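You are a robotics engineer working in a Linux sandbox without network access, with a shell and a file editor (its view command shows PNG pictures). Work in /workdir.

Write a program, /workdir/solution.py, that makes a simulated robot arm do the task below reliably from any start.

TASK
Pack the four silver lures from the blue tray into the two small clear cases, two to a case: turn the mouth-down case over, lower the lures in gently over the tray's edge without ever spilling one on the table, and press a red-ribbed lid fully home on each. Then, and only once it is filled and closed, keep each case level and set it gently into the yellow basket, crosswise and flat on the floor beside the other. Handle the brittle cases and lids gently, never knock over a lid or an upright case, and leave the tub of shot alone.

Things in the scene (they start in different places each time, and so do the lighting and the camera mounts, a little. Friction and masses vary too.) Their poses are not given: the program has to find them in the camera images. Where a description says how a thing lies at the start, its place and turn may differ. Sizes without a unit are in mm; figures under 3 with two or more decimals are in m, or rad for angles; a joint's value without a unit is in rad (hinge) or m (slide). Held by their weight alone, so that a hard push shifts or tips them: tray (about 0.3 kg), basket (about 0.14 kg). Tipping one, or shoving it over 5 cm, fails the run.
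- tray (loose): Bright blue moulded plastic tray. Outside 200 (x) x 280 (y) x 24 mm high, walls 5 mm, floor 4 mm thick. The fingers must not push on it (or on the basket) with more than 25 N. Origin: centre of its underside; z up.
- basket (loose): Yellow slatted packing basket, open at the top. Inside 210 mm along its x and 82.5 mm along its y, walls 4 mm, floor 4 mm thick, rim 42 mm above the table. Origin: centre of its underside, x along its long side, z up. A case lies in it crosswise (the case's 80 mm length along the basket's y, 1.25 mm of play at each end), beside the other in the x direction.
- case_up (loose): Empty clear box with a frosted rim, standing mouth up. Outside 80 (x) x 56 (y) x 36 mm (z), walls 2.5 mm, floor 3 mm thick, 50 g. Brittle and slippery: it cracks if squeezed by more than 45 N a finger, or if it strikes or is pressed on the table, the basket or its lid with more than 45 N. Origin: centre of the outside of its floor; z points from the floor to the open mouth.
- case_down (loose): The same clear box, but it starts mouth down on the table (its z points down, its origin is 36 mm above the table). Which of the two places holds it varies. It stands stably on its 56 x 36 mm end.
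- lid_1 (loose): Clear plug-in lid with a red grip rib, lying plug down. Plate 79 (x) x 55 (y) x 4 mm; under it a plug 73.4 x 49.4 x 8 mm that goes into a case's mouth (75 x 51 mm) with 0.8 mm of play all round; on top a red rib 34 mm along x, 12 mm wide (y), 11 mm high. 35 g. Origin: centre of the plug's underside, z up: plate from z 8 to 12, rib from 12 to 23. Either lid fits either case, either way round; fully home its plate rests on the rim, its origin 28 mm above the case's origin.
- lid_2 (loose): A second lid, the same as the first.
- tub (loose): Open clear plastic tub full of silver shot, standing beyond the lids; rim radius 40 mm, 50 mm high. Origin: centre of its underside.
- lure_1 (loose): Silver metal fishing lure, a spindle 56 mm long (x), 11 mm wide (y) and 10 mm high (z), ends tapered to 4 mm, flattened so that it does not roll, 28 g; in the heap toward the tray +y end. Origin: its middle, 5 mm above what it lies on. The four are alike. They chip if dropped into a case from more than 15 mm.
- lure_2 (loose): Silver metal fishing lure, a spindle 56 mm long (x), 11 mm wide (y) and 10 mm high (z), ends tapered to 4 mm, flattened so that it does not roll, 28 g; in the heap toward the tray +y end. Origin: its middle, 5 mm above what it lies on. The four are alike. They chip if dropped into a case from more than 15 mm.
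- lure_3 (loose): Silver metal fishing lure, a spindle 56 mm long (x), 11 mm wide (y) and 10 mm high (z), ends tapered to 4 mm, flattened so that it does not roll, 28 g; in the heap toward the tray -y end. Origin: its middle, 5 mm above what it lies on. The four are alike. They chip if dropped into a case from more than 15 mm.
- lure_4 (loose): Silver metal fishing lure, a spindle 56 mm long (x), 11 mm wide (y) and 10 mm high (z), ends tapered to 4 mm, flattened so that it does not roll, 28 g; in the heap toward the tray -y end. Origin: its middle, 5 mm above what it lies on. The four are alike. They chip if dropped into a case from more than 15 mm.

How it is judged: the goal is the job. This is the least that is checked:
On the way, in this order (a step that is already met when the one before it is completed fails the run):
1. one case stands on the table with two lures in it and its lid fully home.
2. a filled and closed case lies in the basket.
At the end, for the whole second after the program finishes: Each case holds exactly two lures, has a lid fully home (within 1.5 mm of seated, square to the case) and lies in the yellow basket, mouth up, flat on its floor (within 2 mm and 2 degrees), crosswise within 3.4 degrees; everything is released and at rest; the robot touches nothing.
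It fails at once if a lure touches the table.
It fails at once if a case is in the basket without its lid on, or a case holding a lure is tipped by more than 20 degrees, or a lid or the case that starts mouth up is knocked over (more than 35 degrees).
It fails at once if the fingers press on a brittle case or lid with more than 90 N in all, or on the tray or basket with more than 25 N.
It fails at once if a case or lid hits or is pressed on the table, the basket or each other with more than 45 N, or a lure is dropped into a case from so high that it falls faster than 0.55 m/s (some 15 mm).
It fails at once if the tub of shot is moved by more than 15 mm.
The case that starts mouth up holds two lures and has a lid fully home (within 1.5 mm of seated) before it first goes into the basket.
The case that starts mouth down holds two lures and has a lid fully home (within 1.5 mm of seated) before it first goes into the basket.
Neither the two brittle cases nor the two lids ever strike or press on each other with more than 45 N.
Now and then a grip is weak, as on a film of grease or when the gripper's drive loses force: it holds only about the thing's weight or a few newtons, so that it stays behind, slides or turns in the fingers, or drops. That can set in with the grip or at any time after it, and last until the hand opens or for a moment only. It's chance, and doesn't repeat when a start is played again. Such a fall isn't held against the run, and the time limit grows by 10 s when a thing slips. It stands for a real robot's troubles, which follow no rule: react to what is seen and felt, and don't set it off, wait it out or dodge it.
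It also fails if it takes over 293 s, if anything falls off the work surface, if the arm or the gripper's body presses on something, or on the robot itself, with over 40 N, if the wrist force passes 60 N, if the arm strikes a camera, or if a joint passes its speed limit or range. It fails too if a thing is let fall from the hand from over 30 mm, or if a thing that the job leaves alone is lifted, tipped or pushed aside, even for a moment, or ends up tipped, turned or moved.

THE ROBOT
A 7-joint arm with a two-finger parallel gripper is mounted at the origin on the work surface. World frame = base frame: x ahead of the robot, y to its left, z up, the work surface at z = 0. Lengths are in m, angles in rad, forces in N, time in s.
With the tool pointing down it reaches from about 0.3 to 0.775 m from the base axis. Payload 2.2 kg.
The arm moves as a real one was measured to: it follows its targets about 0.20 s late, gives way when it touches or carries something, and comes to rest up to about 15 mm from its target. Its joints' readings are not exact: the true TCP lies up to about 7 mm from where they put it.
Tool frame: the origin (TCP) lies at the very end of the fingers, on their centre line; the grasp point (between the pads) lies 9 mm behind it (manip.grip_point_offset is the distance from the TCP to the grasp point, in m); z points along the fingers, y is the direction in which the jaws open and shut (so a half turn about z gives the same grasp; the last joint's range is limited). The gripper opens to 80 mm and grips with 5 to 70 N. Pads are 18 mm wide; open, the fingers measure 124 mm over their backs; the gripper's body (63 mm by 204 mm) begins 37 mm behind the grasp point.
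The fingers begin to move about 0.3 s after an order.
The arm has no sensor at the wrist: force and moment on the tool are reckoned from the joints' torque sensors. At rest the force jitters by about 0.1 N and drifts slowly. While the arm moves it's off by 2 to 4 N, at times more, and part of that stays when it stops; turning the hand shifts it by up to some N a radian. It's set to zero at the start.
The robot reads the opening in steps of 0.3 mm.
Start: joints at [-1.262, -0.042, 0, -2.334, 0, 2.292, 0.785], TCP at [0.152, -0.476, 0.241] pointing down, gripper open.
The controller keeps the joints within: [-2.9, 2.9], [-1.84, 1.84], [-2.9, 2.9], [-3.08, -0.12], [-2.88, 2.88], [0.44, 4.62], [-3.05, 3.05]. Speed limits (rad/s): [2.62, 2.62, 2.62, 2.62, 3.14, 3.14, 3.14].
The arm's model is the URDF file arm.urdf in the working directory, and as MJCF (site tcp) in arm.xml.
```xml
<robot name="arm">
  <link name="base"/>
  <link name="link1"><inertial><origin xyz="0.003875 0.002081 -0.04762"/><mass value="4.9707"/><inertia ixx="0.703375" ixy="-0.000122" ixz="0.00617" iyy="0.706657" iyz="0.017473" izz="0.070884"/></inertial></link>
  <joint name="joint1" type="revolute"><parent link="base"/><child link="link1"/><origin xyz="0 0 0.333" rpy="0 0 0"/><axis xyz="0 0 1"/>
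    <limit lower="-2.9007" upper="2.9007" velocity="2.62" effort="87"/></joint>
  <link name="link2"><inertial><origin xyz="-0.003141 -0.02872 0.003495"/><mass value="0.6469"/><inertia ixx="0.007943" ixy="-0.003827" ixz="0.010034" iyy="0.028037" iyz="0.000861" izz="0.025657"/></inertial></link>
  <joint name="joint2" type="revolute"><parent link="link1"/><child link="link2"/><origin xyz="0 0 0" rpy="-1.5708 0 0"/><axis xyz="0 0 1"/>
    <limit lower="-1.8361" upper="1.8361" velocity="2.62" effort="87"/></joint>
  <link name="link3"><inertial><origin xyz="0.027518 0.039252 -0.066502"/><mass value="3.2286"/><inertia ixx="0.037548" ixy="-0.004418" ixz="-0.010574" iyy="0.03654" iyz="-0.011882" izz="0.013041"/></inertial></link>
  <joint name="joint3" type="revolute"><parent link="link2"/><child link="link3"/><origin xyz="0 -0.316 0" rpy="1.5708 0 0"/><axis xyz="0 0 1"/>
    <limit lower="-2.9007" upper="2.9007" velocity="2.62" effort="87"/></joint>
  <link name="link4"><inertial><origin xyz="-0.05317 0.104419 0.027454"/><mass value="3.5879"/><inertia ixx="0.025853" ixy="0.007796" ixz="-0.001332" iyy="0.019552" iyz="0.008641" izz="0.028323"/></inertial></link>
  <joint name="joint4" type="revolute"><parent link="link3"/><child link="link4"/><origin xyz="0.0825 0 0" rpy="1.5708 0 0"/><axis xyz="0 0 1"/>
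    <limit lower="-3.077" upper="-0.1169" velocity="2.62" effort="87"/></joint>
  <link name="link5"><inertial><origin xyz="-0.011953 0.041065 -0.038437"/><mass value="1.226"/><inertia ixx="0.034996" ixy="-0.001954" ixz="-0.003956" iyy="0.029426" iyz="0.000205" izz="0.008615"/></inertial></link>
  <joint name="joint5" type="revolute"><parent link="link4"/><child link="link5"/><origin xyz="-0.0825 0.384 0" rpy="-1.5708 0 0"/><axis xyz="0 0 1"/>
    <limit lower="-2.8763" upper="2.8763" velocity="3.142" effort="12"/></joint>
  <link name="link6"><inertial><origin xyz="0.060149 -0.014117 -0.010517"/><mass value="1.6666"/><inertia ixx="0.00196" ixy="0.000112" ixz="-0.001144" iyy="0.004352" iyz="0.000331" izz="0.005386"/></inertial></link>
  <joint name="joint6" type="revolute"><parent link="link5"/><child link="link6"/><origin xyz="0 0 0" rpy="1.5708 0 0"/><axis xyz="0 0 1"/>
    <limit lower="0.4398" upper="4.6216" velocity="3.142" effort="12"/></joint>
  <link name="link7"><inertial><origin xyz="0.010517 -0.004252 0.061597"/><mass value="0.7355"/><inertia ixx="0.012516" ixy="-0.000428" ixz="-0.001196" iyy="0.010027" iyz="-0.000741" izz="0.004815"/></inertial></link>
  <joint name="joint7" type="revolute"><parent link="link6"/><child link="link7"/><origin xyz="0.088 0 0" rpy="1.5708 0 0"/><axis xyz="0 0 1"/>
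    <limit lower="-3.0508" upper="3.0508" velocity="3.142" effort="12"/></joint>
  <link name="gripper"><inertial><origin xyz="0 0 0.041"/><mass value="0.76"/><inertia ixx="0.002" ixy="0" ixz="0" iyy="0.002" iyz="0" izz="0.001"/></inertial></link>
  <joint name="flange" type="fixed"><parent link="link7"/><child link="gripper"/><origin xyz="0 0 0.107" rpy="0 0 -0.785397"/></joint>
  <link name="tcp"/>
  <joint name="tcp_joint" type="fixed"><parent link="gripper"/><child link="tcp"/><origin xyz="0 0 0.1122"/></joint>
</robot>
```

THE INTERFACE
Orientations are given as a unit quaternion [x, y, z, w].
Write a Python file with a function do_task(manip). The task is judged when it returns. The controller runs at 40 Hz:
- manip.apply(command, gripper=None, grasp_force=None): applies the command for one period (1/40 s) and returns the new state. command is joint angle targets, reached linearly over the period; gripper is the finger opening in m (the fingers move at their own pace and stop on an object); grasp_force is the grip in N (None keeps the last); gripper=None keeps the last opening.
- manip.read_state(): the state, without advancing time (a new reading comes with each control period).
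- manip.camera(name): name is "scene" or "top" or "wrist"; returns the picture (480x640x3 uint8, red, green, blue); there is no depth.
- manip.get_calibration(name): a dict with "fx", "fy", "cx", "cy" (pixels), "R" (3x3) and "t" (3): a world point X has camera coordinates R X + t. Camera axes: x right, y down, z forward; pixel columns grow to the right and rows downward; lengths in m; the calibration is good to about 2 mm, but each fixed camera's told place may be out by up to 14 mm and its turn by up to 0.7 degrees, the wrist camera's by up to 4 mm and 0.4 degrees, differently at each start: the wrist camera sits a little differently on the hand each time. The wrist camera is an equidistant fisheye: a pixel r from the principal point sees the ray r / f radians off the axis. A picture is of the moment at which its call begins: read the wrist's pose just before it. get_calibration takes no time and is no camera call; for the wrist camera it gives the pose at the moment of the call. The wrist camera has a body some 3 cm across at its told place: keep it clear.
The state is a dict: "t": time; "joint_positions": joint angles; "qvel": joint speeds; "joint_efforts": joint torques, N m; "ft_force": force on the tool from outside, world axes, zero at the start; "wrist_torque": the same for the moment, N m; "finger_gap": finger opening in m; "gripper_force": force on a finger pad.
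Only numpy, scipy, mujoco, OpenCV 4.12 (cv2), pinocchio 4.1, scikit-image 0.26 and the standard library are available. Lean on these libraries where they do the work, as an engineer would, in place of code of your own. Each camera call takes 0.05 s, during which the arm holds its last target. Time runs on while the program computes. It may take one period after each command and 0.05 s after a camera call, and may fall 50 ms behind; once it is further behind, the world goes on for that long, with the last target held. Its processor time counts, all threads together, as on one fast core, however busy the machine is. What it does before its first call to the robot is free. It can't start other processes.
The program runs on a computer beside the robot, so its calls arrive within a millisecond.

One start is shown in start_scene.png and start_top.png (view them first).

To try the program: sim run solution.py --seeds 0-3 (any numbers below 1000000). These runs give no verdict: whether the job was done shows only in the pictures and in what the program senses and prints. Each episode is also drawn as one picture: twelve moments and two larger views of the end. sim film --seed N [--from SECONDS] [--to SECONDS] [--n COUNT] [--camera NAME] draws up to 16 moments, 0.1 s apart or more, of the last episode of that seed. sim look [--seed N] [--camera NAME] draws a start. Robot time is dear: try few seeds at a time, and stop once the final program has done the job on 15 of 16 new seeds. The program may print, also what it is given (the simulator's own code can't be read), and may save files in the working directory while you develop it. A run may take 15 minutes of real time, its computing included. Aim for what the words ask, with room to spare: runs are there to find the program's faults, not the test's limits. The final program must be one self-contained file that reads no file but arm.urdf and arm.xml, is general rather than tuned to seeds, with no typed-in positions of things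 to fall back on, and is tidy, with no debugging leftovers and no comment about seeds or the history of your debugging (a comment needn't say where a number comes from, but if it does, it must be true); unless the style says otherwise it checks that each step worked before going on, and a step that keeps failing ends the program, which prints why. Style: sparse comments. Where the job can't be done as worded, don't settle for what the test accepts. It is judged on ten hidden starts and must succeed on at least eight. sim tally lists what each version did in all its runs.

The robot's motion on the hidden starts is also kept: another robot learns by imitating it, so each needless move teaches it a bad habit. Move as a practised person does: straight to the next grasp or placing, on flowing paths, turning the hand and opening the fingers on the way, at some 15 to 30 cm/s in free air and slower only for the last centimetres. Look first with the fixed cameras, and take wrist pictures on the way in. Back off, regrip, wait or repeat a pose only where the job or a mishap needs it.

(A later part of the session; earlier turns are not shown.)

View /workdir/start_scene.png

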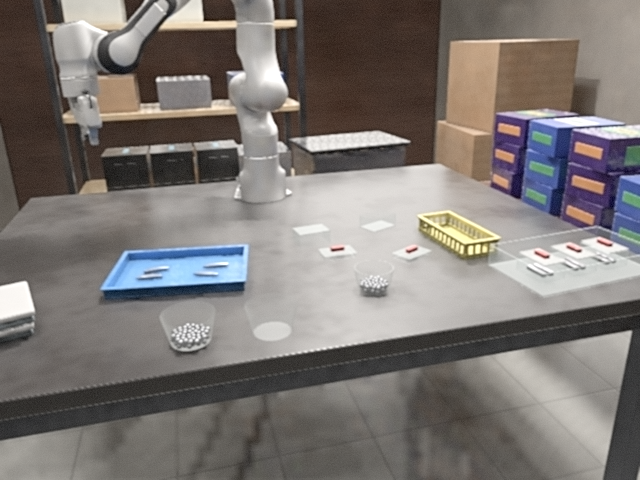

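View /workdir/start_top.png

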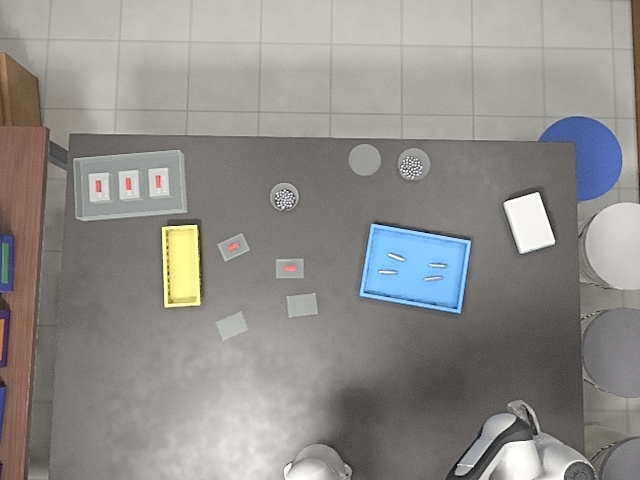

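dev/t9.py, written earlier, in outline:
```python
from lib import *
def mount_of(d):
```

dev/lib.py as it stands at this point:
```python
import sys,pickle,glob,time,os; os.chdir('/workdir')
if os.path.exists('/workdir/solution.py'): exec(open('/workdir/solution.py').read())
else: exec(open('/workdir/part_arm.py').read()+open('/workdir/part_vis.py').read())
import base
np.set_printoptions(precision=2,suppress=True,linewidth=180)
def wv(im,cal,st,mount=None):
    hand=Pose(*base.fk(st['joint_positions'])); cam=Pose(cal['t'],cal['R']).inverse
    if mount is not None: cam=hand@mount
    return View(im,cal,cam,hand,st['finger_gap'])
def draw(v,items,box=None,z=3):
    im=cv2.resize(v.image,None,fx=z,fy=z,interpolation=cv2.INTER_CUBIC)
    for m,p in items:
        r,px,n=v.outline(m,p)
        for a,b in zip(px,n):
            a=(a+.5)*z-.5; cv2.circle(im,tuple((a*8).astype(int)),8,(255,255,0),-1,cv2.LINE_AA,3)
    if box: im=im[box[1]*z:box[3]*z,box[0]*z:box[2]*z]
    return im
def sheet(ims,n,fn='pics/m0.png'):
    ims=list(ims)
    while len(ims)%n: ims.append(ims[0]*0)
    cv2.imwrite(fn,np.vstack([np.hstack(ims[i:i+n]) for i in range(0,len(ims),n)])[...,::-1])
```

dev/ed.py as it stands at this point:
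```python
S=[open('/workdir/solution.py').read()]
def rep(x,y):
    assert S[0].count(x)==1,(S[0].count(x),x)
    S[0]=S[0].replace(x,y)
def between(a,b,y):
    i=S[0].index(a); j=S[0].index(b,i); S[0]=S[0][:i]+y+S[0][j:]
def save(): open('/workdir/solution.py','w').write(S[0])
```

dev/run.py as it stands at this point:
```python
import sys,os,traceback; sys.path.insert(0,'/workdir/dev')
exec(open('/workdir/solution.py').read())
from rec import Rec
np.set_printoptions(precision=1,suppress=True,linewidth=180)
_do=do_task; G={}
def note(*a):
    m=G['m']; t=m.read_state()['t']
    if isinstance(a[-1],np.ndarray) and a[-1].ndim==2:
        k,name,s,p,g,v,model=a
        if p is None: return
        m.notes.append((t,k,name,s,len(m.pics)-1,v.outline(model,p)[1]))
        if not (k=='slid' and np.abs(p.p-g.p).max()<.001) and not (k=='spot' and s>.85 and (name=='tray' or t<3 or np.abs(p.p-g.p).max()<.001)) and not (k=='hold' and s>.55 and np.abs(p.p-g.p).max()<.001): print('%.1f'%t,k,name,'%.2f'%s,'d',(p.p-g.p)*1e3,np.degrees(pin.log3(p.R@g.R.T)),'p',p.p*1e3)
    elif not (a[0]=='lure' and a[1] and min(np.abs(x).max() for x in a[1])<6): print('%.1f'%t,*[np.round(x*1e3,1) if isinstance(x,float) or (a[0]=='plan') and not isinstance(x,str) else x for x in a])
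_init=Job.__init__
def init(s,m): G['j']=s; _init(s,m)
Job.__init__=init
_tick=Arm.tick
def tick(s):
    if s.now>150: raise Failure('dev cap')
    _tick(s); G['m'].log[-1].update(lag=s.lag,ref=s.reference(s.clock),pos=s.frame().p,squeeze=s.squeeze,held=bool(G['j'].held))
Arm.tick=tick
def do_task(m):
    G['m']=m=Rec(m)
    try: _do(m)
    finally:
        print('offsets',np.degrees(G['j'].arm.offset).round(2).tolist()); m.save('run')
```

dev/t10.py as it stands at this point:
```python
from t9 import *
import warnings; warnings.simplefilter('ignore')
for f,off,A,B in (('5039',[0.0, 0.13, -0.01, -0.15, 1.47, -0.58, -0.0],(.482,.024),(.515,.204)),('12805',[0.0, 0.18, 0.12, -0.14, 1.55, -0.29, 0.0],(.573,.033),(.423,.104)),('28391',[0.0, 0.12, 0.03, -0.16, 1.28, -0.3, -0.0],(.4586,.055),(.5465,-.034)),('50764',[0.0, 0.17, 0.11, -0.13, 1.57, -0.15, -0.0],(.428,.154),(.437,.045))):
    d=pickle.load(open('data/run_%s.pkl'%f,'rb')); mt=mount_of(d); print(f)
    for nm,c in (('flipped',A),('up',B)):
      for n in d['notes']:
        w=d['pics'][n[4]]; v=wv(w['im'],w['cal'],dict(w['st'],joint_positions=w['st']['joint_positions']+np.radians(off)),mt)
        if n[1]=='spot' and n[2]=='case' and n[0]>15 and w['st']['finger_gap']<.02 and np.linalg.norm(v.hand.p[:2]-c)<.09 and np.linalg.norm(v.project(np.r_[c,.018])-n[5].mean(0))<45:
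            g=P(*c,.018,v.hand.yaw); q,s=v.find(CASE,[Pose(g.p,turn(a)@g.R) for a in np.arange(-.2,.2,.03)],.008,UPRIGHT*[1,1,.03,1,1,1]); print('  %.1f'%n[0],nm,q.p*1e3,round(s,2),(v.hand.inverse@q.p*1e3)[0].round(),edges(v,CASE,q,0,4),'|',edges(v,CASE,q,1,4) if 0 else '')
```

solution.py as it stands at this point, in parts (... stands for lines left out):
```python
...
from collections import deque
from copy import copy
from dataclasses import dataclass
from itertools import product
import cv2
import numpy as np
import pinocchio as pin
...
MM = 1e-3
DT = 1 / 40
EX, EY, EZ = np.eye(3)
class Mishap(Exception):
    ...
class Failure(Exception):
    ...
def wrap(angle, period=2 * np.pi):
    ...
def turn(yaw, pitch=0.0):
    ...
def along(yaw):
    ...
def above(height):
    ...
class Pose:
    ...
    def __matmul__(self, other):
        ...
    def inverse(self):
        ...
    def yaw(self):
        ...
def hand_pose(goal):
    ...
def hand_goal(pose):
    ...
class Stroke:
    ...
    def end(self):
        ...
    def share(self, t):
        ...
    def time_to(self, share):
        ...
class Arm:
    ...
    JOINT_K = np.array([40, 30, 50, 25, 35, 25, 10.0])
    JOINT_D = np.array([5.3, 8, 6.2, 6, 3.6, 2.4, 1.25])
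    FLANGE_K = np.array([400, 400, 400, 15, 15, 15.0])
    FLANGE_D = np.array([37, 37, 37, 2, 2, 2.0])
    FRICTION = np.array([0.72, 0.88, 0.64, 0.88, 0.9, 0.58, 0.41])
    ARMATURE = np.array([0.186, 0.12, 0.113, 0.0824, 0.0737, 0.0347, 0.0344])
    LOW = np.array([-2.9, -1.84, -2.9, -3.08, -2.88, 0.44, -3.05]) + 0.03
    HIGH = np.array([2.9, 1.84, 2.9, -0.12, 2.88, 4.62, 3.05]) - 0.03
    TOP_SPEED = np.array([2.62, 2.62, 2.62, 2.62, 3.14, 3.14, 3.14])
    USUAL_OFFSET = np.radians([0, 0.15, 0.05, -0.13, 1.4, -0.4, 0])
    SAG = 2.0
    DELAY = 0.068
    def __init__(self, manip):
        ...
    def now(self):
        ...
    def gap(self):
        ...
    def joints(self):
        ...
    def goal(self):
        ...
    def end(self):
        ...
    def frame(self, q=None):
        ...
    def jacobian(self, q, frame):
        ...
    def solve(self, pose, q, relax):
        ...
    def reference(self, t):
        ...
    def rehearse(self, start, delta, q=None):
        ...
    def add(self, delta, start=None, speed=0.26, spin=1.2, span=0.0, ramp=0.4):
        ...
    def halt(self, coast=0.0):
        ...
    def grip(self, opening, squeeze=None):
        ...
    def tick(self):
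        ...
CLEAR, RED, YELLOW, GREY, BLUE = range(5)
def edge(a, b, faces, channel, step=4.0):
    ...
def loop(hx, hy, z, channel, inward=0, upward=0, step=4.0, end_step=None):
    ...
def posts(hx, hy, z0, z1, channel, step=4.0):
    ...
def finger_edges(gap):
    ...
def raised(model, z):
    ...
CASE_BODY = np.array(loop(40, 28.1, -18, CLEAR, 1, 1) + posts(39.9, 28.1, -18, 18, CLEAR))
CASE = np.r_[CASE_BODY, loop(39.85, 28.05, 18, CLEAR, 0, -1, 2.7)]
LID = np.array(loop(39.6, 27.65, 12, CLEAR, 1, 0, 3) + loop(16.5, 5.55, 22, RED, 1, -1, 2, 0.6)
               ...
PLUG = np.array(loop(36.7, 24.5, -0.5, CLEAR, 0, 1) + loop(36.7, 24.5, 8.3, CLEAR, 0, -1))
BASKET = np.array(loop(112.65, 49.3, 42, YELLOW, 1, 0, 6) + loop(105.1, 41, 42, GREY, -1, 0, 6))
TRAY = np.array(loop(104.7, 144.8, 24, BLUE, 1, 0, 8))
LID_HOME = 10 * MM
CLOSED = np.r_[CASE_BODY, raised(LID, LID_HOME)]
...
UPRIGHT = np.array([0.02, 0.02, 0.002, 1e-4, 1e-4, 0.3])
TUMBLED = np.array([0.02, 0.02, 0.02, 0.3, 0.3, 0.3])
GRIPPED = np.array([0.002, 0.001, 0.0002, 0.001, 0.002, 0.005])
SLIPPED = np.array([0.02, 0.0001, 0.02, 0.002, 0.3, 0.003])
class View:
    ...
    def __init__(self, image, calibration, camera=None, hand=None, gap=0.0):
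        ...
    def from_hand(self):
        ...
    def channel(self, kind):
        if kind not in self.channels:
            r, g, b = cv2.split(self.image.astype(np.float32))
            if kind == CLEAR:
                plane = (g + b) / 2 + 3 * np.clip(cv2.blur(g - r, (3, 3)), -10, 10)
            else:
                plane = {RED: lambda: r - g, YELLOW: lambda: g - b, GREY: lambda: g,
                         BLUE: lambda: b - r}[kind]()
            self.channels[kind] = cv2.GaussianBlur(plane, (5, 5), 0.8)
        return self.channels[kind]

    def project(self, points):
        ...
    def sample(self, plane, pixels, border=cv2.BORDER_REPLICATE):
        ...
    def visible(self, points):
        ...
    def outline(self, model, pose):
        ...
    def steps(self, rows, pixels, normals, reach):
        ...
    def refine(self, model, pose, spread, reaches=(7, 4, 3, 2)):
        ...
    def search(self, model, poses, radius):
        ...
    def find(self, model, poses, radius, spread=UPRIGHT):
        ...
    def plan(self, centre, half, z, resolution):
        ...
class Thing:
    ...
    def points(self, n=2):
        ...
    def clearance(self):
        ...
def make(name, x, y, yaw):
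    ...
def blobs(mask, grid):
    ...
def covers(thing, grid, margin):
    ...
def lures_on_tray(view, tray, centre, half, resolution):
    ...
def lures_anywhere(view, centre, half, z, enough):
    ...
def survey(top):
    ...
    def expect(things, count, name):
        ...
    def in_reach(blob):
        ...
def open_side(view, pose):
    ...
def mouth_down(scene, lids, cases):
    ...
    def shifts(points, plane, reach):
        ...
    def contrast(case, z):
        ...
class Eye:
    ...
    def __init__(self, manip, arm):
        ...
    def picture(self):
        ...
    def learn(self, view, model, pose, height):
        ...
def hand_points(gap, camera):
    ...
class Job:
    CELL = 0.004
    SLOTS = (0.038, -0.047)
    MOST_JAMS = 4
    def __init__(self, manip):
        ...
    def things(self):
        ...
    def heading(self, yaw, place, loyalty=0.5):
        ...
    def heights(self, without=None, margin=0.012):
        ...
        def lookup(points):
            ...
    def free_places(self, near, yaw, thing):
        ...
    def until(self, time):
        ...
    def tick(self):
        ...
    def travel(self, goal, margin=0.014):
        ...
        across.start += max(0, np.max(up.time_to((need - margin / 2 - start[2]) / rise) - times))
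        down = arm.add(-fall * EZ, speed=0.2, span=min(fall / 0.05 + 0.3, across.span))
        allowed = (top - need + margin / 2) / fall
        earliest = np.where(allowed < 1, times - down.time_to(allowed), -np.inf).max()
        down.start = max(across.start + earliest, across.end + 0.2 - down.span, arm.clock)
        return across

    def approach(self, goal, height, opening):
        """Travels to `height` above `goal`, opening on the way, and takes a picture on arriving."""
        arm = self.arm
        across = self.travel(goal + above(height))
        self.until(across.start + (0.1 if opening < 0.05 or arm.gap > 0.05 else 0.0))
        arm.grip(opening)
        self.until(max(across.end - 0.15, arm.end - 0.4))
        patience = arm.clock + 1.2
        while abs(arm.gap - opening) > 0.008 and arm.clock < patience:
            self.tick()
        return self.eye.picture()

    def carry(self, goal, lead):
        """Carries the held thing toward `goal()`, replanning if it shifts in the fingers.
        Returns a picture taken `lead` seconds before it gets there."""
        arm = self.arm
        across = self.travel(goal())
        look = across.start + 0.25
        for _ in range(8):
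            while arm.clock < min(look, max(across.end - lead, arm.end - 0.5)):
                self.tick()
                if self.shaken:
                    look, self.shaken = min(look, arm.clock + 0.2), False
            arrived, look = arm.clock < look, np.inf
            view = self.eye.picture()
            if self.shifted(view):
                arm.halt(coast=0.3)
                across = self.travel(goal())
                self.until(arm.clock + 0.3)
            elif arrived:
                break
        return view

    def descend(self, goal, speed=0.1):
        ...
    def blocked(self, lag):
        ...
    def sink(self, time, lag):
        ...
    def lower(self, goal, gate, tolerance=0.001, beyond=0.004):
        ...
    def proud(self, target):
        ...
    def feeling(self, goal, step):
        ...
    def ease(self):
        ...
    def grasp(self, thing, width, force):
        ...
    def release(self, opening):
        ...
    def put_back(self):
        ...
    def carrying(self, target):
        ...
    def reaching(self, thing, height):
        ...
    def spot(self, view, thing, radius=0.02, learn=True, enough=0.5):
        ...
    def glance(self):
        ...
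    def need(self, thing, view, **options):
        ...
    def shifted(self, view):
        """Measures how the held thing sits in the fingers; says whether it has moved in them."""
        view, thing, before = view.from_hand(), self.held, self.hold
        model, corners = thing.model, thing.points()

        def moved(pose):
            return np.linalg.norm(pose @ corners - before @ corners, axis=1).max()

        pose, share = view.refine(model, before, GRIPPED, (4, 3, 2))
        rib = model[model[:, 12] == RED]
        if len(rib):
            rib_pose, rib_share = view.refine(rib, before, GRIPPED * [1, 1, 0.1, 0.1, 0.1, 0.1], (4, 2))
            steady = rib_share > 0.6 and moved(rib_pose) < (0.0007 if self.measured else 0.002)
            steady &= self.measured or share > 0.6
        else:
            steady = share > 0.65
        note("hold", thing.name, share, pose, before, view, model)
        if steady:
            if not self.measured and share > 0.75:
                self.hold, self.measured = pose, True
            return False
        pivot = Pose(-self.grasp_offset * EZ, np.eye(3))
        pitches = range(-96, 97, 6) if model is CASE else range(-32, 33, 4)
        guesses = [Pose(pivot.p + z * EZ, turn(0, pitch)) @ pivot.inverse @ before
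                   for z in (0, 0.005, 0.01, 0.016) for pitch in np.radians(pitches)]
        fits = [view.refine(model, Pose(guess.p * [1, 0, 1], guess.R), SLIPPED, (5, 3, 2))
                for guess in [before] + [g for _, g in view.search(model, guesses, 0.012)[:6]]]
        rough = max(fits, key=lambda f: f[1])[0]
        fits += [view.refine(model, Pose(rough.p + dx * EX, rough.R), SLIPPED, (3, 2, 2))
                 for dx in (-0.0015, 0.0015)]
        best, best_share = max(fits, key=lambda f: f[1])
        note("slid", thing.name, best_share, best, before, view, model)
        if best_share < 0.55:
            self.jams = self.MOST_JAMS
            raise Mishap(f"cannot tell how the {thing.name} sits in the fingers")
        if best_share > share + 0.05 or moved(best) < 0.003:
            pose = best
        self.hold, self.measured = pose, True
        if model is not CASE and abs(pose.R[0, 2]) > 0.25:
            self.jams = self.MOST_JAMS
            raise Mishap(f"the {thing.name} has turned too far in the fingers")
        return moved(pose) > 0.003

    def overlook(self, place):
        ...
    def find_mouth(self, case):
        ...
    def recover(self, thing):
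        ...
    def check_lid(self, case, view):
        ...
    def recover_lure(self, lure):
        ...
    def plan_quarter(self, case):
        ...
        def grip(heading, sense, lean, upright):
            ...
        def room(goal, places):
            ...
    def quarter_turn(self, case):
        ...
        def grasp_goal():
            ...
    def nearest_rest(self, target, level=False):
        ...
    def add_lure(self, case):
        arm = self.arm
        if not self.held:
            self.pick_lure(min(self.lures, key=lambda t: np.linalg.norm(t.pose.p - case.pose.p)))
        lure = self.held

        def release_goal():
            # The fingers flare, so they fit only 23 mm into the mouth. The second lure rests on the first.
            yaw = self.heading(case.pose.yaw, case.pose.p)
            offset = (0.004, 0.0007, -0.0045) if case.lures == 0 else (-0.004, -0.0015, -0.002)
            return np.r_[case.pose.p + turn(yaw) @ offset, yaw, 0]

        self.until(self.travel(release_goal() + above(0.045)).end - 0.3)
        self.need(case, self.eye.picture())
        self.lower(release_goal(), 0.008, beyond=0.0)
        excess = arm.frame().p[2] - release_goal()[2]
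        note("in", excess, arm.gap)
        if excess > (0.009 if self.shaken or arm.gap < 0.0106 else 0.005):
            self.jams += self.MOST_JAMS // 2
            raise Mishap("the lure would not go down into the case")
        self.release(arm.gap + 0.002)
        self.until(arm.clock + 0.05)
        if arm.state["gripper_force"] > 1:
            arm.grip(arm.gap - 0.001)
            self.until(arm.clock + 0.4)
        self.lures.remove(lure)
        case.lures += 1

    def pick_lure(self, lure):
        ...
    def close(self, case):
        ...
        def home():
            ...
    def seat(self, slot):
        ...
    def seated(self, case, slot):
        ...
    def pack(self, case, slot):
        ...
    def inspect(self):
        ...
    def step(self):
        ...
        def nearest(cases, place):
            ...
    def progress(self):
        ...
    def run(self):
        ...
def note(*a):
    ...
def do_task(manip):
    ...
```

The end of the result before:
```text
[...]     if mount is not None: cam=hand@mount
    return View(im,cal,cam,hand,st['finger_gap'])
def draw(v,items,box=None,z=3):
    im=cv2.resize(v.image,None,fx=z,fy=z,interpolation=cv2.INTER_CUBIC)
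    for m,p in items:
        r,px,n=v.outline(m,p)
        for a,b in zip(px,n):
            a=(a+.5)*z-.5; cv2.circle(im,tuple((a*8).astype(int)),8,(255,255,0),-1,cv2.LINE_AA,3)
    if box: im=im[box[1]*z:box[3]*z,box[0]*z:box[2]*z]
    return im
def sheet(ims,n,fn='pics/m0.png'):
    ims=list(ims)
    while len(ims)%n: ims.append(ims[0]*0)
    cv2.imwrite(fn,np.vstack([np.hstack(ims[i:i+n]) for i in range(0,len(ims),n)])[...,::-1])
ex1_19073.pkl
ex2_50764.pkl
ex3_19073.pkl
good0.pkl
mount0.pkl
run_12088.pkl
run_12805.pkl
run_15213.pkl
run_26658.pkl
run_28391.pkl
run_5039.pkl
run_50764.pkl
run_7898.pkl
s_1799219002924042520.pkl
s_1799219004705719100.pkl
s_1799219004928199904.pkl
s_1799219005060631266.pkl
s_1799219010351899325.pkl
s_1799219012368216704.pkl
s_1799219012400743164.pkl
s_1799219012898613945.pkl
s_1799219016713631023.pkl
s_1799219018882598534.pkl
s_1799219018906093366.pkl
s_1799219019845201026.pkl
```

```bash
cd /workdir; cat > dev/t12.py <<'E'
from t9 import *
import lib
def chan(v,mode):
    r,g,b=cv2.split(v.image.astype('f4'))
    p={0:lambda:(g+b)/2+3*np.clip(cv2.blur(g-r,(3,3)),-10,10),1:lambda:b+3*np.clip(cv2.blur(g-r,(3,3)),-10,10),2:lambda:b+3*np.clip(cv2.blur(g-r,(3,3)),-30,10),3:lambda:b+(b-r)*.5+3*np.clip(cv2.blur(g-r,(3,3)),-30,10)}[mode]()
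    v.channels[CLEAR]=cv2.GaussianBlur(p,(5,5),.8)
d=pickle.load(open('data/run_26658.pkl','rb')); mt=mount_of(d); ims=[]
g=Pose(np.array([0,0,-.001]),np.diag([1.,-1,-1]))
for t in (63.4,64.0,65.5,65.8,66.1,67.3,69.4,77.3,78.3,85.3,86.4):
    w=min(d['pics'],key=lambda p:abs(p['st']['t']-t)); print('%.1f'%w['st']['t'],end=' ')
    for mode in range(4):
        v=wv(w['im'],w['cal'],w['st'],mt); chan(v,mode); h=v.from_hand()
        fits=[h.refine(CLOSED,Pose(g.p+[x,0,z],turn(0,a)@g.R),SLIPPED,(5,3,2)) for x in (-.002,0,.002) for z in (0,.002) for a in (-.08,0,.08)]
        q,s=max(fits,key=lambda f:f[1]); print('| %.2f %5.1f %5.1f %5.1f'%(s,q.p[0]*1e3,q.p[2]*1e3,np.degrees(q.R[0,2])),end=' ')
        if t in(65.5,69.4) and mode!=1:
            c=h.channel(CLEAR); h.image=np.dstack([np.clip(c,0,255).astype('u1')]*3); ims.append(draw(h,[(CLOSED,q)],(260,170,520,430),2))
    print()
sheet(ims,3)
E
cd dev; python3 t12.py
```

View /workdir/pics/m0.png

```text
63.3 | 0.90  -0.9   0.3   0.2 | 0.90  -0.9   0.3   0.2 | 0.90  -0.9   0.3   0.2 | 0.90  -0.9   0.3   0.2 
63.9 | 0.64  -1.6   0.3   1.2 | 0.75  -1.5   0.2   1.2 | 0.81   0.0  -0.1  -0.8 | 0.89  -0.1  -0.2  -0.6 
65.5 | 0.62  -1.4  -0.1   7.5 | 0.69  -1.2  -0.2   7.5 | 0.69   0.1   0.3   4.8 | 0.75  -0.1   0.6   4.8 
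65.8 | 0.65  -0.2   0.0   5.6 | 0.72  -0.1  -0.1   5.6 | 0.72  -0.1  -0.1   5.6 | 0.77  -0.3   4.9  -0.3 
66.2 | 0.70  -0.5   4.6   0.3 | 0.79  -0.5   4.6   0.2 | 0.78  -0.4   4.6   0.2 | 0.82  -0.5   4.6   0.1 
67.3 | 0.68  -0.4  -0.1   5.9 | 0.71  -0.3  -0.2   5.9 | 0.72  -0.3  -0.2   5.9 | 0.74  -0.2  -0.3   5.9 
69.4 | 0.60  -1.0   3.6   2.9 | 0.68  -0.9   3.4   3.0 | 0.67  -0.8   3.1   3.1 | 0.72  -0.8   3.0   3.2 
77.3 | 0.66  -1.1  -1.9   1.9 | 0.73   0.4  -0.4  -1.2 | 0.80   0.4  -0.6  -1.1 | 0.86   0.3  -0.7  -0.9 
78.2 | 0.62   2.3  -1.3  -3.1 | 0.66   2.3  -1.3  -3.1 | 0.67  -0.7  -0.7   0.6 | 0.67   2.3  -1.3  -3.1 
85.4 | 0.69  -1.8  -0.2   1.5 | 0.72   0.7  -7.1   2.8 | 0.71  -1.7  -0.2   1.4 | 0.75  -1.6  -0.2   1.2 
85.4 | 0.69  -1.8  -0.2   1.5 | 0.72   0.7  -7.1   2.8 | 0.71  -1.7  -0.2   1.4 | 0.75  -1.6  -0.2   1.2
```

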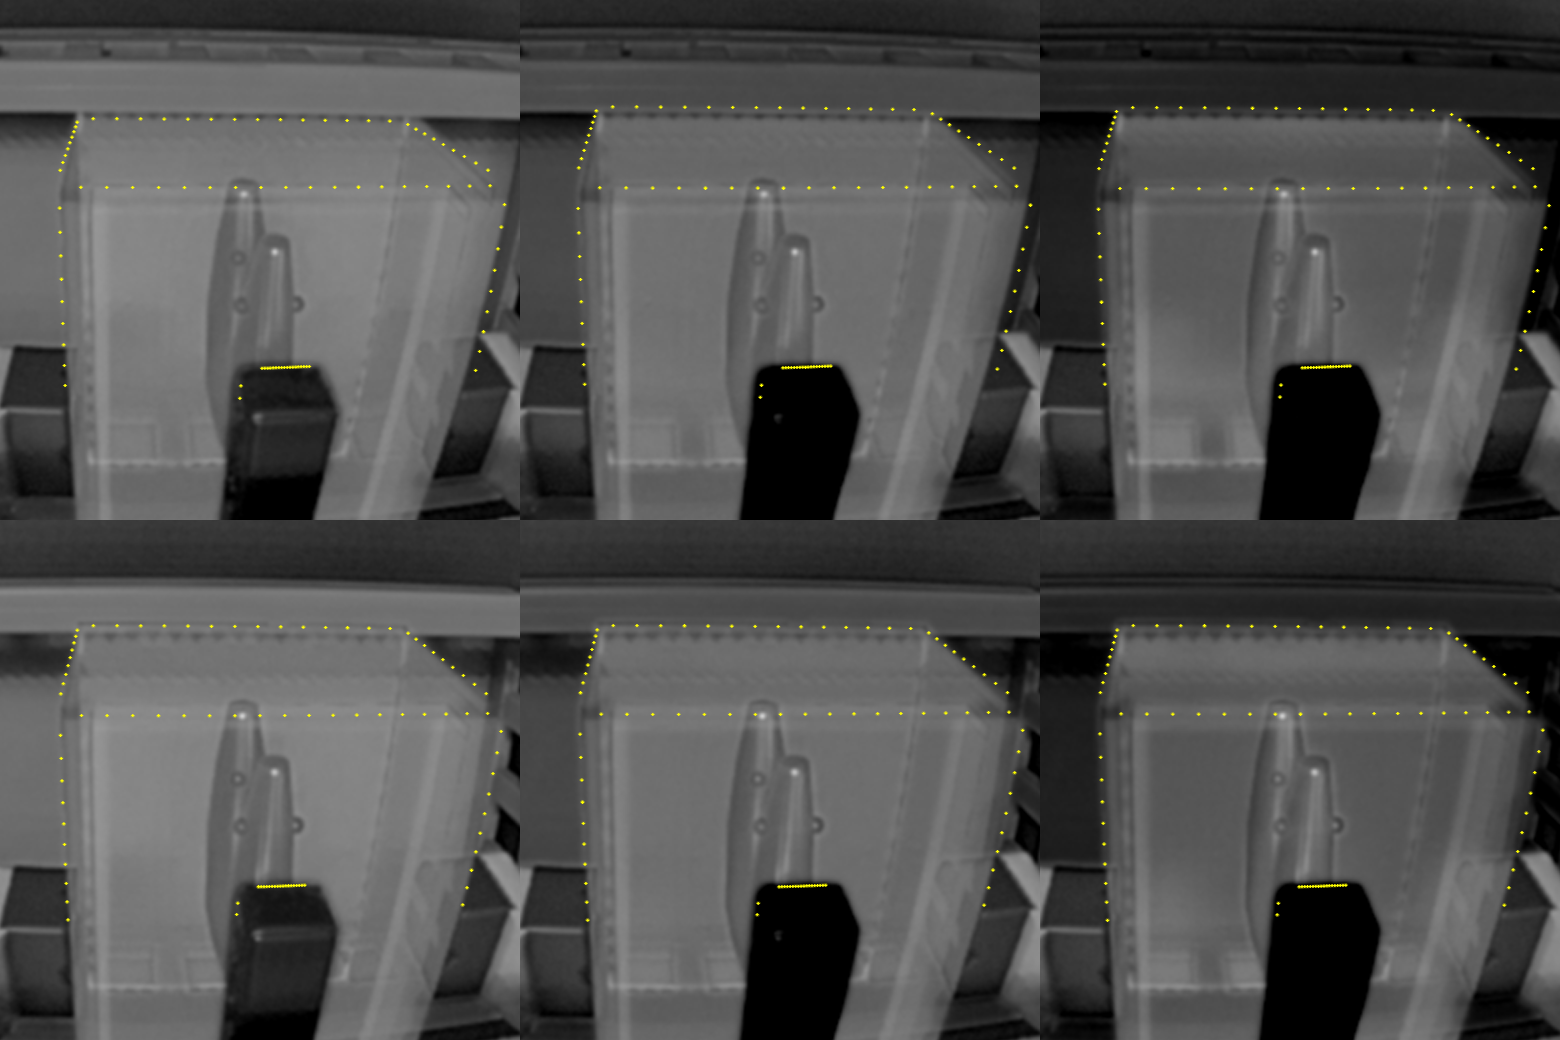

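```bash
cd /workdir; cat > dev/t13.py <<'E'
from t9 import *
import lib
def chan(v,k):
    r,g,b=cv2.split(v.image.astype('f4'))
    p=(g+b)/2+3*np.clip(cv2.blur(g-r,(3,3)),-10,10)-k*np.maximum(0,g-b-10)
    v.channels[CLEAR]=cv2.GaussianBlur(p,(5,5),.8)
g=Pose(np.array([0,0,-.001]),np.diag([1.,-1,-1]))
FAR=np.array(loop(40,28.1,-18,CLEAR,1,0)+posts(39.9, 28.1, -18, 18, CLEAR)); C2=np.r_[FAR,raised(LID,LID_HOME)]
for f in ('26658','15213','5039','12805','28391','50764','7898'):
  d=pickle.load(open('data/run_%s.pkl'%f,'rb')); mt=mount_of(d); ims=[]; print(f); seen=set()
  for n in d['notes']:
    if n[1]=='hold' and n[2]=='case' and n[0]>45 and n[4] not in seen:
        seen.add(n[4]); w=d['pics'][n[4]]; print('%.1f'%w['st']['t'],end=' ')
        for k,M in ((0,CLOSED),(1.2,CLOSED),(1.2,C2)):
            v=wv(w['im'],w['cal'],w['st'],mt); chan(v,k); h=v.from_hand()
            fits=[h.refine(M,Pose(g.p+[x,0,z],turn(0,a)@g.R),SLIPPED,(5,3,2)) for x in (-.002,0,.002) for z in (0,.005) for a in (-.08,0,.08)]
            q,s=max(fits,key=lambda f:f[1]); print('| %.2f %5.1f %5.1f %5.1f'%(s,q.p[0]*1e3,q.p[2]*1e3,np.degrees(q.R[0,2])),end=' ')
        print(edges(h,C2,g,0))
E
cd dev; python3 t13.py | cut -c1-170
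```

```text
26658
63.3 | 0.90  -1.0   0.5   0.1 | 0.90  -1.0   0.5   0.1 | 0.73  -0.7  -0.4   0.4 (16,23):+0.22 (40,-18):-0.52 (40,22):-0.11
63.9 | 0.65  -1.6   0.4   1.2 | 0.84  -0.0  -0.2  -0.6 | 0.71  -0.0  -0.2  -0.6 (16,23):+0.28 (40,-18):-1.20 (40,22):-0.06
65.4 | 0.58  -0.9   0.0   6.7 | 0.82  -1.0   4.3   1.3 | 0.69  -0.8   3.9   1.7 (16,23):-1.45 (40,-18):-1.33
65.5 | 0.63  -1.4   0.0   7.5 | 0.74  -1.1  -0.3   7.4 | 0.67  -1.2  -0.1   7.4 (16,23):-1.45 (40,-18):-0.25
65.8 | 0.65  -0.2   0.0   5.6 | 0.79  -0.5   5.6  -0.7 | 0.71  -0.4   5.3  -0.6 (40,-18):-0.47
66.0 | 0.71  -0.8   5.2   0.1 | 0.80  -0.8   5.2  -0.1 | 0.74  -0.7   5.0   0.1 (40,-18):+1.15
66.2 | 0.70  -0.5   4.6   0.3 | 0.77  -0.6   4.9  -0.0 | 0.74  -0.5   4.7   0.1 (40,-18):+1.17
67.3 | 0.68  -0.4  -0.1   5.9 | 0.79  -0.7   5.0   0.1 | 0.71  -0.6   4.7   0.2 (40,-18):-0.70
67.7 | 0.54   1.9   4.6  -2.4 | 0.58   1.8   4.7  -2.3 | 0.55  -1.7   4.2   3.4 (16,23):-1.14
68.1 | 0.59  -1.1   0.8   6.5 | 0.74  -1.3   0.8   7.0 | 0.65  -1.6   1.7   7.0 (16,23):-0.88 (40,-18):-1.49
69.4 | 0.68  -1.4   0.3   7.6 | 0.78  -1.3   0.1   7.5 | 0.68  -1.2   4.2   2.5 (40,-18):+0.06
75.5 | 0.98   0.0  -0.5  -0.7 | 0.98   0.0  -0.5  -0.7 | 0.78  -0.0  -0.4  -0.7 (16,23):+0.04 (40,-18):+0.29 (40,22):-0.17
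75.8 | 0.69  -0.8  -0.1   0.3 | 0.91  -0.6  -0.2   0.1 | 0.76  -0.6  -0.4   0.1 (16,23):+0.08 (40,-18):-0.38 (40,22):-0.17
77.3 | 0.66  -1.1  -1.9   1.9 | 0.86   0.3  -0.5  -0.9 | 0.75   0.3  -0.7  -0.9 (16,23):+0.09 (40,-18):-1.40 (40,22):-0.20
78.2 | 0.62   2.2  -1.2  -3.1 | 0.68  -1.0  -0.6   0.9 | 0.59   2.1  -0.9  -3.2 (16,23):+0.03 (40,-18):-0.96 (40,22):-0.16
82.5 | 0.89  -0.6  -0.3   0.0 | 0.89  -0.6  -0.3   0.0 | 0.72  -0.6  -0.5   0.0 (16,23):-0.11 (40,-18):-0.44 (40,22):-0.31
84.1 | 0.71  -1.5  -0.3   1.1 | 0.79  -1.3  -0.3   0.9 | 0.71  -1.3  -0.4   0.9 (16,23):-0.24 (40,-18):-1.16 (40,22):-0.32
85.4 | 0.69  -1.8  -0.2   1.5 | 0.75  -1.6  -0.2   1.2 | 0.71   0.1  -0.8  -0.7 (16,23):-0.18 (40,-18):-1.47 (40,22):-0.37
/workdir/dev/t9.py:13: RuntimeWarning: divide by zero encountered in divide
  if s.sum()>3: out.append('(%d,%d):%+.2f'%(*k,np.median((o/sens)[s])))
Traceback (most recent call last):
  File "/workdir/dev/t13.py", line 13, in <module>
    seen.add(n[4]); w=d['pics'][n[4]]; print('%.1f'%w['st']['t'],end=' ')
                      ~~~~~~~~~^^^^^^
IndexError: list index out of range
```

```bash
cd /workdir/dev; python3 - <<'E'
from ed import *
rep("""                plane = (g + b) / 2 + 3 * np.clip(cv2.blur(g - r, (3, 3)), -10, 10)
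""","""                tint, yellow = np.clip(cv2.blur(g - r, (3, 3)), -10, 10), np.maximum(0, g - b - 10)
                plane = (g + b) / 2 + 3 * tint - 1.2 * yellow
""")
rep("""    def approach(self, goal, height, opening):""","""    def arrival(self, across, lead, early):
        rising = [s.end for s in self.arm.strokes if s.delta[2] > 0.002]
        return max(across.end - lead, self.arm.end - early, *rising)

    def approach(self, goal, height, opening):""")
rep("self.until(max(across.end - 0.15, arm.end - 0.4))","self.until(self.arrival(across, 0.15, 0.4))")
rep("while arm.clock < min(look, max(across.end - lead, arm.end - 0.5)):","while arm.clock < min(look, self.arrival(across, lead, 0.5)):")
between("        guesses = [Pose(pivot.p + z * EZ","        note(\"slid\"","""        guesses, fits = [], []
        for z in (0, 0.005, 0.01, 0.016):
            guesses += view.search(model, [Pose(pivot.p + z * EZ, turn(0, pitch)) @ pivot.inverse @ before
                                           for pitch in np.radians(pitches)], 0.012)
            self.tick()
        slid = [Pose(before.p + z * EZ, before.R) for z in (0, 0.005)]
        for guess in slid + [g for _, g in sorted(guesses, key=lambda g: -g[0])[:6]]:
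            fits.append(view.refine(model, Pose(guess.p * [1, 0, 1], guess.R), SLIPPED, (5, 3, 2)))
            if len(fits) % 3 == 0:
                self.tick()

        def merit(fit):
            # A closed case hangs from its middle, so it is likelier to slide than to turn.
            return fit[1] - 0.6 * (model is CLOSED) * abs(fit[0].R[0, 2] - before.R[0, 2])

        rough = max(fits, key=merit)[0]
        fits += [view.refine(model, Pose(rough.p + dx * EX, rough.R), SLIPPED, (3, 2, 2))
                 for dx in (-0.0015, 0.0015)]
        best, best_share = max(fits, key=merit)
""")
rep("""        self.until(self.travel(release_goal() + above(0.045)).end - 0.3)
""","""        self.until(self.arrival(self.travel(release_goal() + above(0.045)), 0.3, 0.5))
""")
save()
E
cd /workdir; cat dev/rec.py; sim run dev/run.py --seeds 20-22 | cut -c1-170 | head -130
```

```text
import numpy as np, pickle, time
class Rec:
    def __init__(s,m): s.m=m; s.log=[]; s.pics=[]; s.notes=[]; s.grip_point_offset=m.grip_point_offset; s.st=m.read_state()
    def apply(s,q,gripper=None,grasp_force=None):
        st=s.m.apply(q,gripper=gripper,grasp_force=grasp_force); s.log.append(dict(st,cmd=np.array(q),g=gripper)); return st
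    def read_state(s): return s.m.read_state()
    def get_calibration(s,n): return s.m.get_calibration(n)
    def camera(s,n):
        st=s.m.read_state(); c=s.m.get_calibration(n); im=s.m.camera(n)
        s.pics.append(dict(name=n,st=st,cal=c,im=im)); return im
    def save(s,tag):
        c=[p for p in s.pics if p['name']=='top'][0]['cal']
        f='/workdir/data/%s_%d.pkl'%(tag,int(abs(c['t'][0])*1e6))
        pickle.dump(dict(log=s.log,pics=s.pics[:60],notes=s.notes),open(f,'wb')); print('saved',f)
seed 20: ran (17.27 s, 1.23 s of it while the program computed)
  peaks (forces smoothed over 0.04 s; joint_speed as a share of its limit): {'wrist_N': 6.45, 'joint_speed': 0.62}
  printed:
    0.3 plan 15.0 2574.8 [ 484.5  114.8   14.8 1951.3 -785.4] [478.6 129.4  40. ]
    3.2 spot case 1.00 d [0.9 1.2 1.1] [ 0.   0.  -0.1] p [486.9 140.2  19.1]
    7.0 set 2.3
    7.3 plan 15.0 1762.8 [ 487.8  143.5   57.  1951.3 -959.9] [489.4 119.6  18. ]
    8.8 spot case 0.98 d [ 1.7 -5.9  0. ] [-0.  -0.  -0.1] p [491.1 133.7  40.6]
    12.1 set 4.7
    12.5 s: the case did not come down flat
    15.1 recover case 0.85 d [-12.8  12.6  38. ] [-48.  -85.7  77.1] p [479.4 126.6  56. ]
    16.0 mouth [187.8 -25.6  48.8] -1 1 -3
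    16.0 plan 15.0 4828.8 [  485.4   128.5    58.    353.5 -1099.6] [440.8 106.8  18. ]
    Stopped: the next place is out of reach
    offsets [0.0, 0.13, 0.01, -0.06, 1.33, 0.05, -0.0]
    saved /workdir/data/run_11824.pkl
seed 21: ran (66.67 s, 0.22 s of it while the program computed)
  peaks (forces smoothed over 0.04 s; joint_speed as a share of its limit): {'wrist_N': 7.45, 'joint_speed': 0.63}
  printed:
    0.3 plan 13.1 1900.2 [ 635.6   42.4   13.2 1828.1 -471.2] [631.   99.8  40. ]
    2.6 spot case 0.48 d [15.6  6.3 -2.8] [-0.  -0.   0.2] p [631.6  51.5  15.2]
    2.6 spot case 0.80 d [ 0.6 -0.3 -0.9] [-0.   0.   0.9] p [509.2 111.8  17.1]
    3.1 spot case 0.80 d [-1.5  0.5  0.9] [ 0.  -0.  -0.5] p [615.2  46.3  18.9]
    6.8 set 2.1
    7.2 plan 15.0 1639.1 [  614.1    89.4    58.   1828.1 -1099.6] [515.3 -15.3  18. ]
    9.0 spot case 0.83 d [-1.2  0.3 -0. ] [-0.   0.  -0.1] p [614.2  84.9  40.5]
    12.6 set 0.5
    17.4 spot case 0.76 d [-1.  -2.  -0.7] [0. 0. 0.] p [508.3 110.6  17.3]
    18.6 in -0.1 10.8
    24.1 spot case 0.83 d [-0.  -0.4 -0.9] [-0.  -0.  -0.2] p [508.2 110.2  17.1]
    25.3 in 0.7 10.8
    31.1 spot case 0.55 d [ 0.3 -0.3 -0.7] [ 0.  -0.  -0.6] p [515.6 -15.5  17.3]
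    32.3 in -0.0 10.8
    38.9 in 0.6 10.8
    40.5 spot lid 0.89 d [-0.1 -1.6  1. ] [-0.   0.  -0.1] p [698.  -64.1   1. ]
    42.7 spot case 0.77 d [ 0.4  1.  -0. ] [-0.  -0.  -0.1] p [516.  -14.7  18.7]
    44.1 proud -0.7 -0.5 [-0.9  0.1 -2. ] 0.7
    46.4 spot lid 0.94 d [-0.5 -1.8  0. ] [-0.   0.  -0.3] p [668.8 217.2   0. ]
    48.6 spot case 0.81 d [ 0.6  1.1 -0. ] [-0.   0.  -0.2] p [509.  111.3  18. ]
    49.6 proud 6.9 7.1 [-0.9 -0.3 -2.1] -0.0
    49.5 s: the lid did not go home
    50.0 spot case 0.85 d [ 0.4  0.  -0. ] [ 0.   0.  -0.1] p [509.5 111.3  18. ]
    51.5 proud -0.6 -0.5 [-0.9 -0.1 -2.1] -0.0
    54.8 spot basket 0.83 d [ 1.1  0.8 -0.6] [ 0.  -0.  -0.5] p [437.9 280.8  -0.6]
    57.0 proud 0.6 0.8 [-0.5 -0.3 -1.9] -0.6
    59.1 spot case 0.73 d [ 0.2 -0.4  0. ] [0.  0.  0.8] p [517.9 -15.3  17.4]
    64.0 proud -0.0 0.2 [-0.5 -0.4 -1.7] -0.7
    65.3 final case 0.64 d [ 0.7  0.2 -0.5] [-0.1  0.1 -0.3] p [392.1 285.6  20.9]
    65.3 final case 0.73 d [ 0.5  0.1 -0.7] [-0.   0.1 -0.8] p [476.4 277.   21.4]
    offsets [0.0, 0.12, -0.08, -0.12, 1.39, -0.6, 0.0]
    saved /workdir/data/run_29549.pkl
seed 22: ran (36.03 s, 2.1 s of it while the program computed)
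  peaks (forces smoothed over 0.04 s; joint_speed as a share of its limit): {'wrist_N': 5.63, 'joint_speed': 0.59}
  printed:
    0.4 plan 15.0 1274.1 [ 512.5  217.6   13.8 2000.6  610.9] [519.5 202.2  40. ]
    3.5 spot case 0.77 d [-2.5 -1.4  1.4] [ 0.  -0.   1.7] p [524.1 204.9  19.4]
    7.3 set -0.2
    7.7 plan 15.0 1277.6 [ 524.3  198.9   57.  2000.6  959.9] [522.5 202.7  18. ]
    9.3 spot case 0.72 d [ 0.5 -0.6  0. ] [-0.   0.  -0.2] p [523.1 202.1  40.4]
    12.8 set -0.8
    18.1 spot case 0.39 d [-5.7 15.2 -1.4] [ 0.  -0.  -0.2] p [518.5 217.5  16.6]
    18.1 s: the case is not where it was
    19.6 recover case 0.86 d [-14.6  11.3  26.1] [ 87.  -37.8 -66.4] p [509.6 213.6  44.1]
    20.8 mouth [-187.2   22.    78.7] -1 3 -2
    26.5 streaks [(0.64, array([ 607., -322.,    7.])), (0.69, array([ 567., -309.,    7.])), (0.7, array([ 588., -252.,    7.])), (0.63, array([ 606., -187.,    7.]))]
    26.5 plan 15.0 3892.9 [ 514.5  214.1   57.   469.6 -959.9] [510.8 212.2  18. ]
    30.5 spot case 0.21 d [-8.9  7.5  0.9] [ 0.   0.4 -0.8] p [501.9 219.7  44.2]
    30.5 s: the case is not where it was
    33.6 recover case 1.00 d [ 14.5  -9.4 -26.4] [-87.6  35.6  64. ] p [525.2 202.8  17.5]
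    34.7 mouth [ 97.2 -15.4 202.6] 4 4 -4
    Stopped: no room to turn the case over
    offsets [0.0, 0.16, 0.0, -0.15, 1.27, -0.52, -0.0]
    saved /workdir/data/run_36953.pkl
seed 20 drawn, picture: /workdir/pics/film_37_20.png
seed 21 drawn, picture: /workdir/pics/film_37_21.png
seed 22 drawn, picture: /workdir/pics/film_37_22.png
3 run
```

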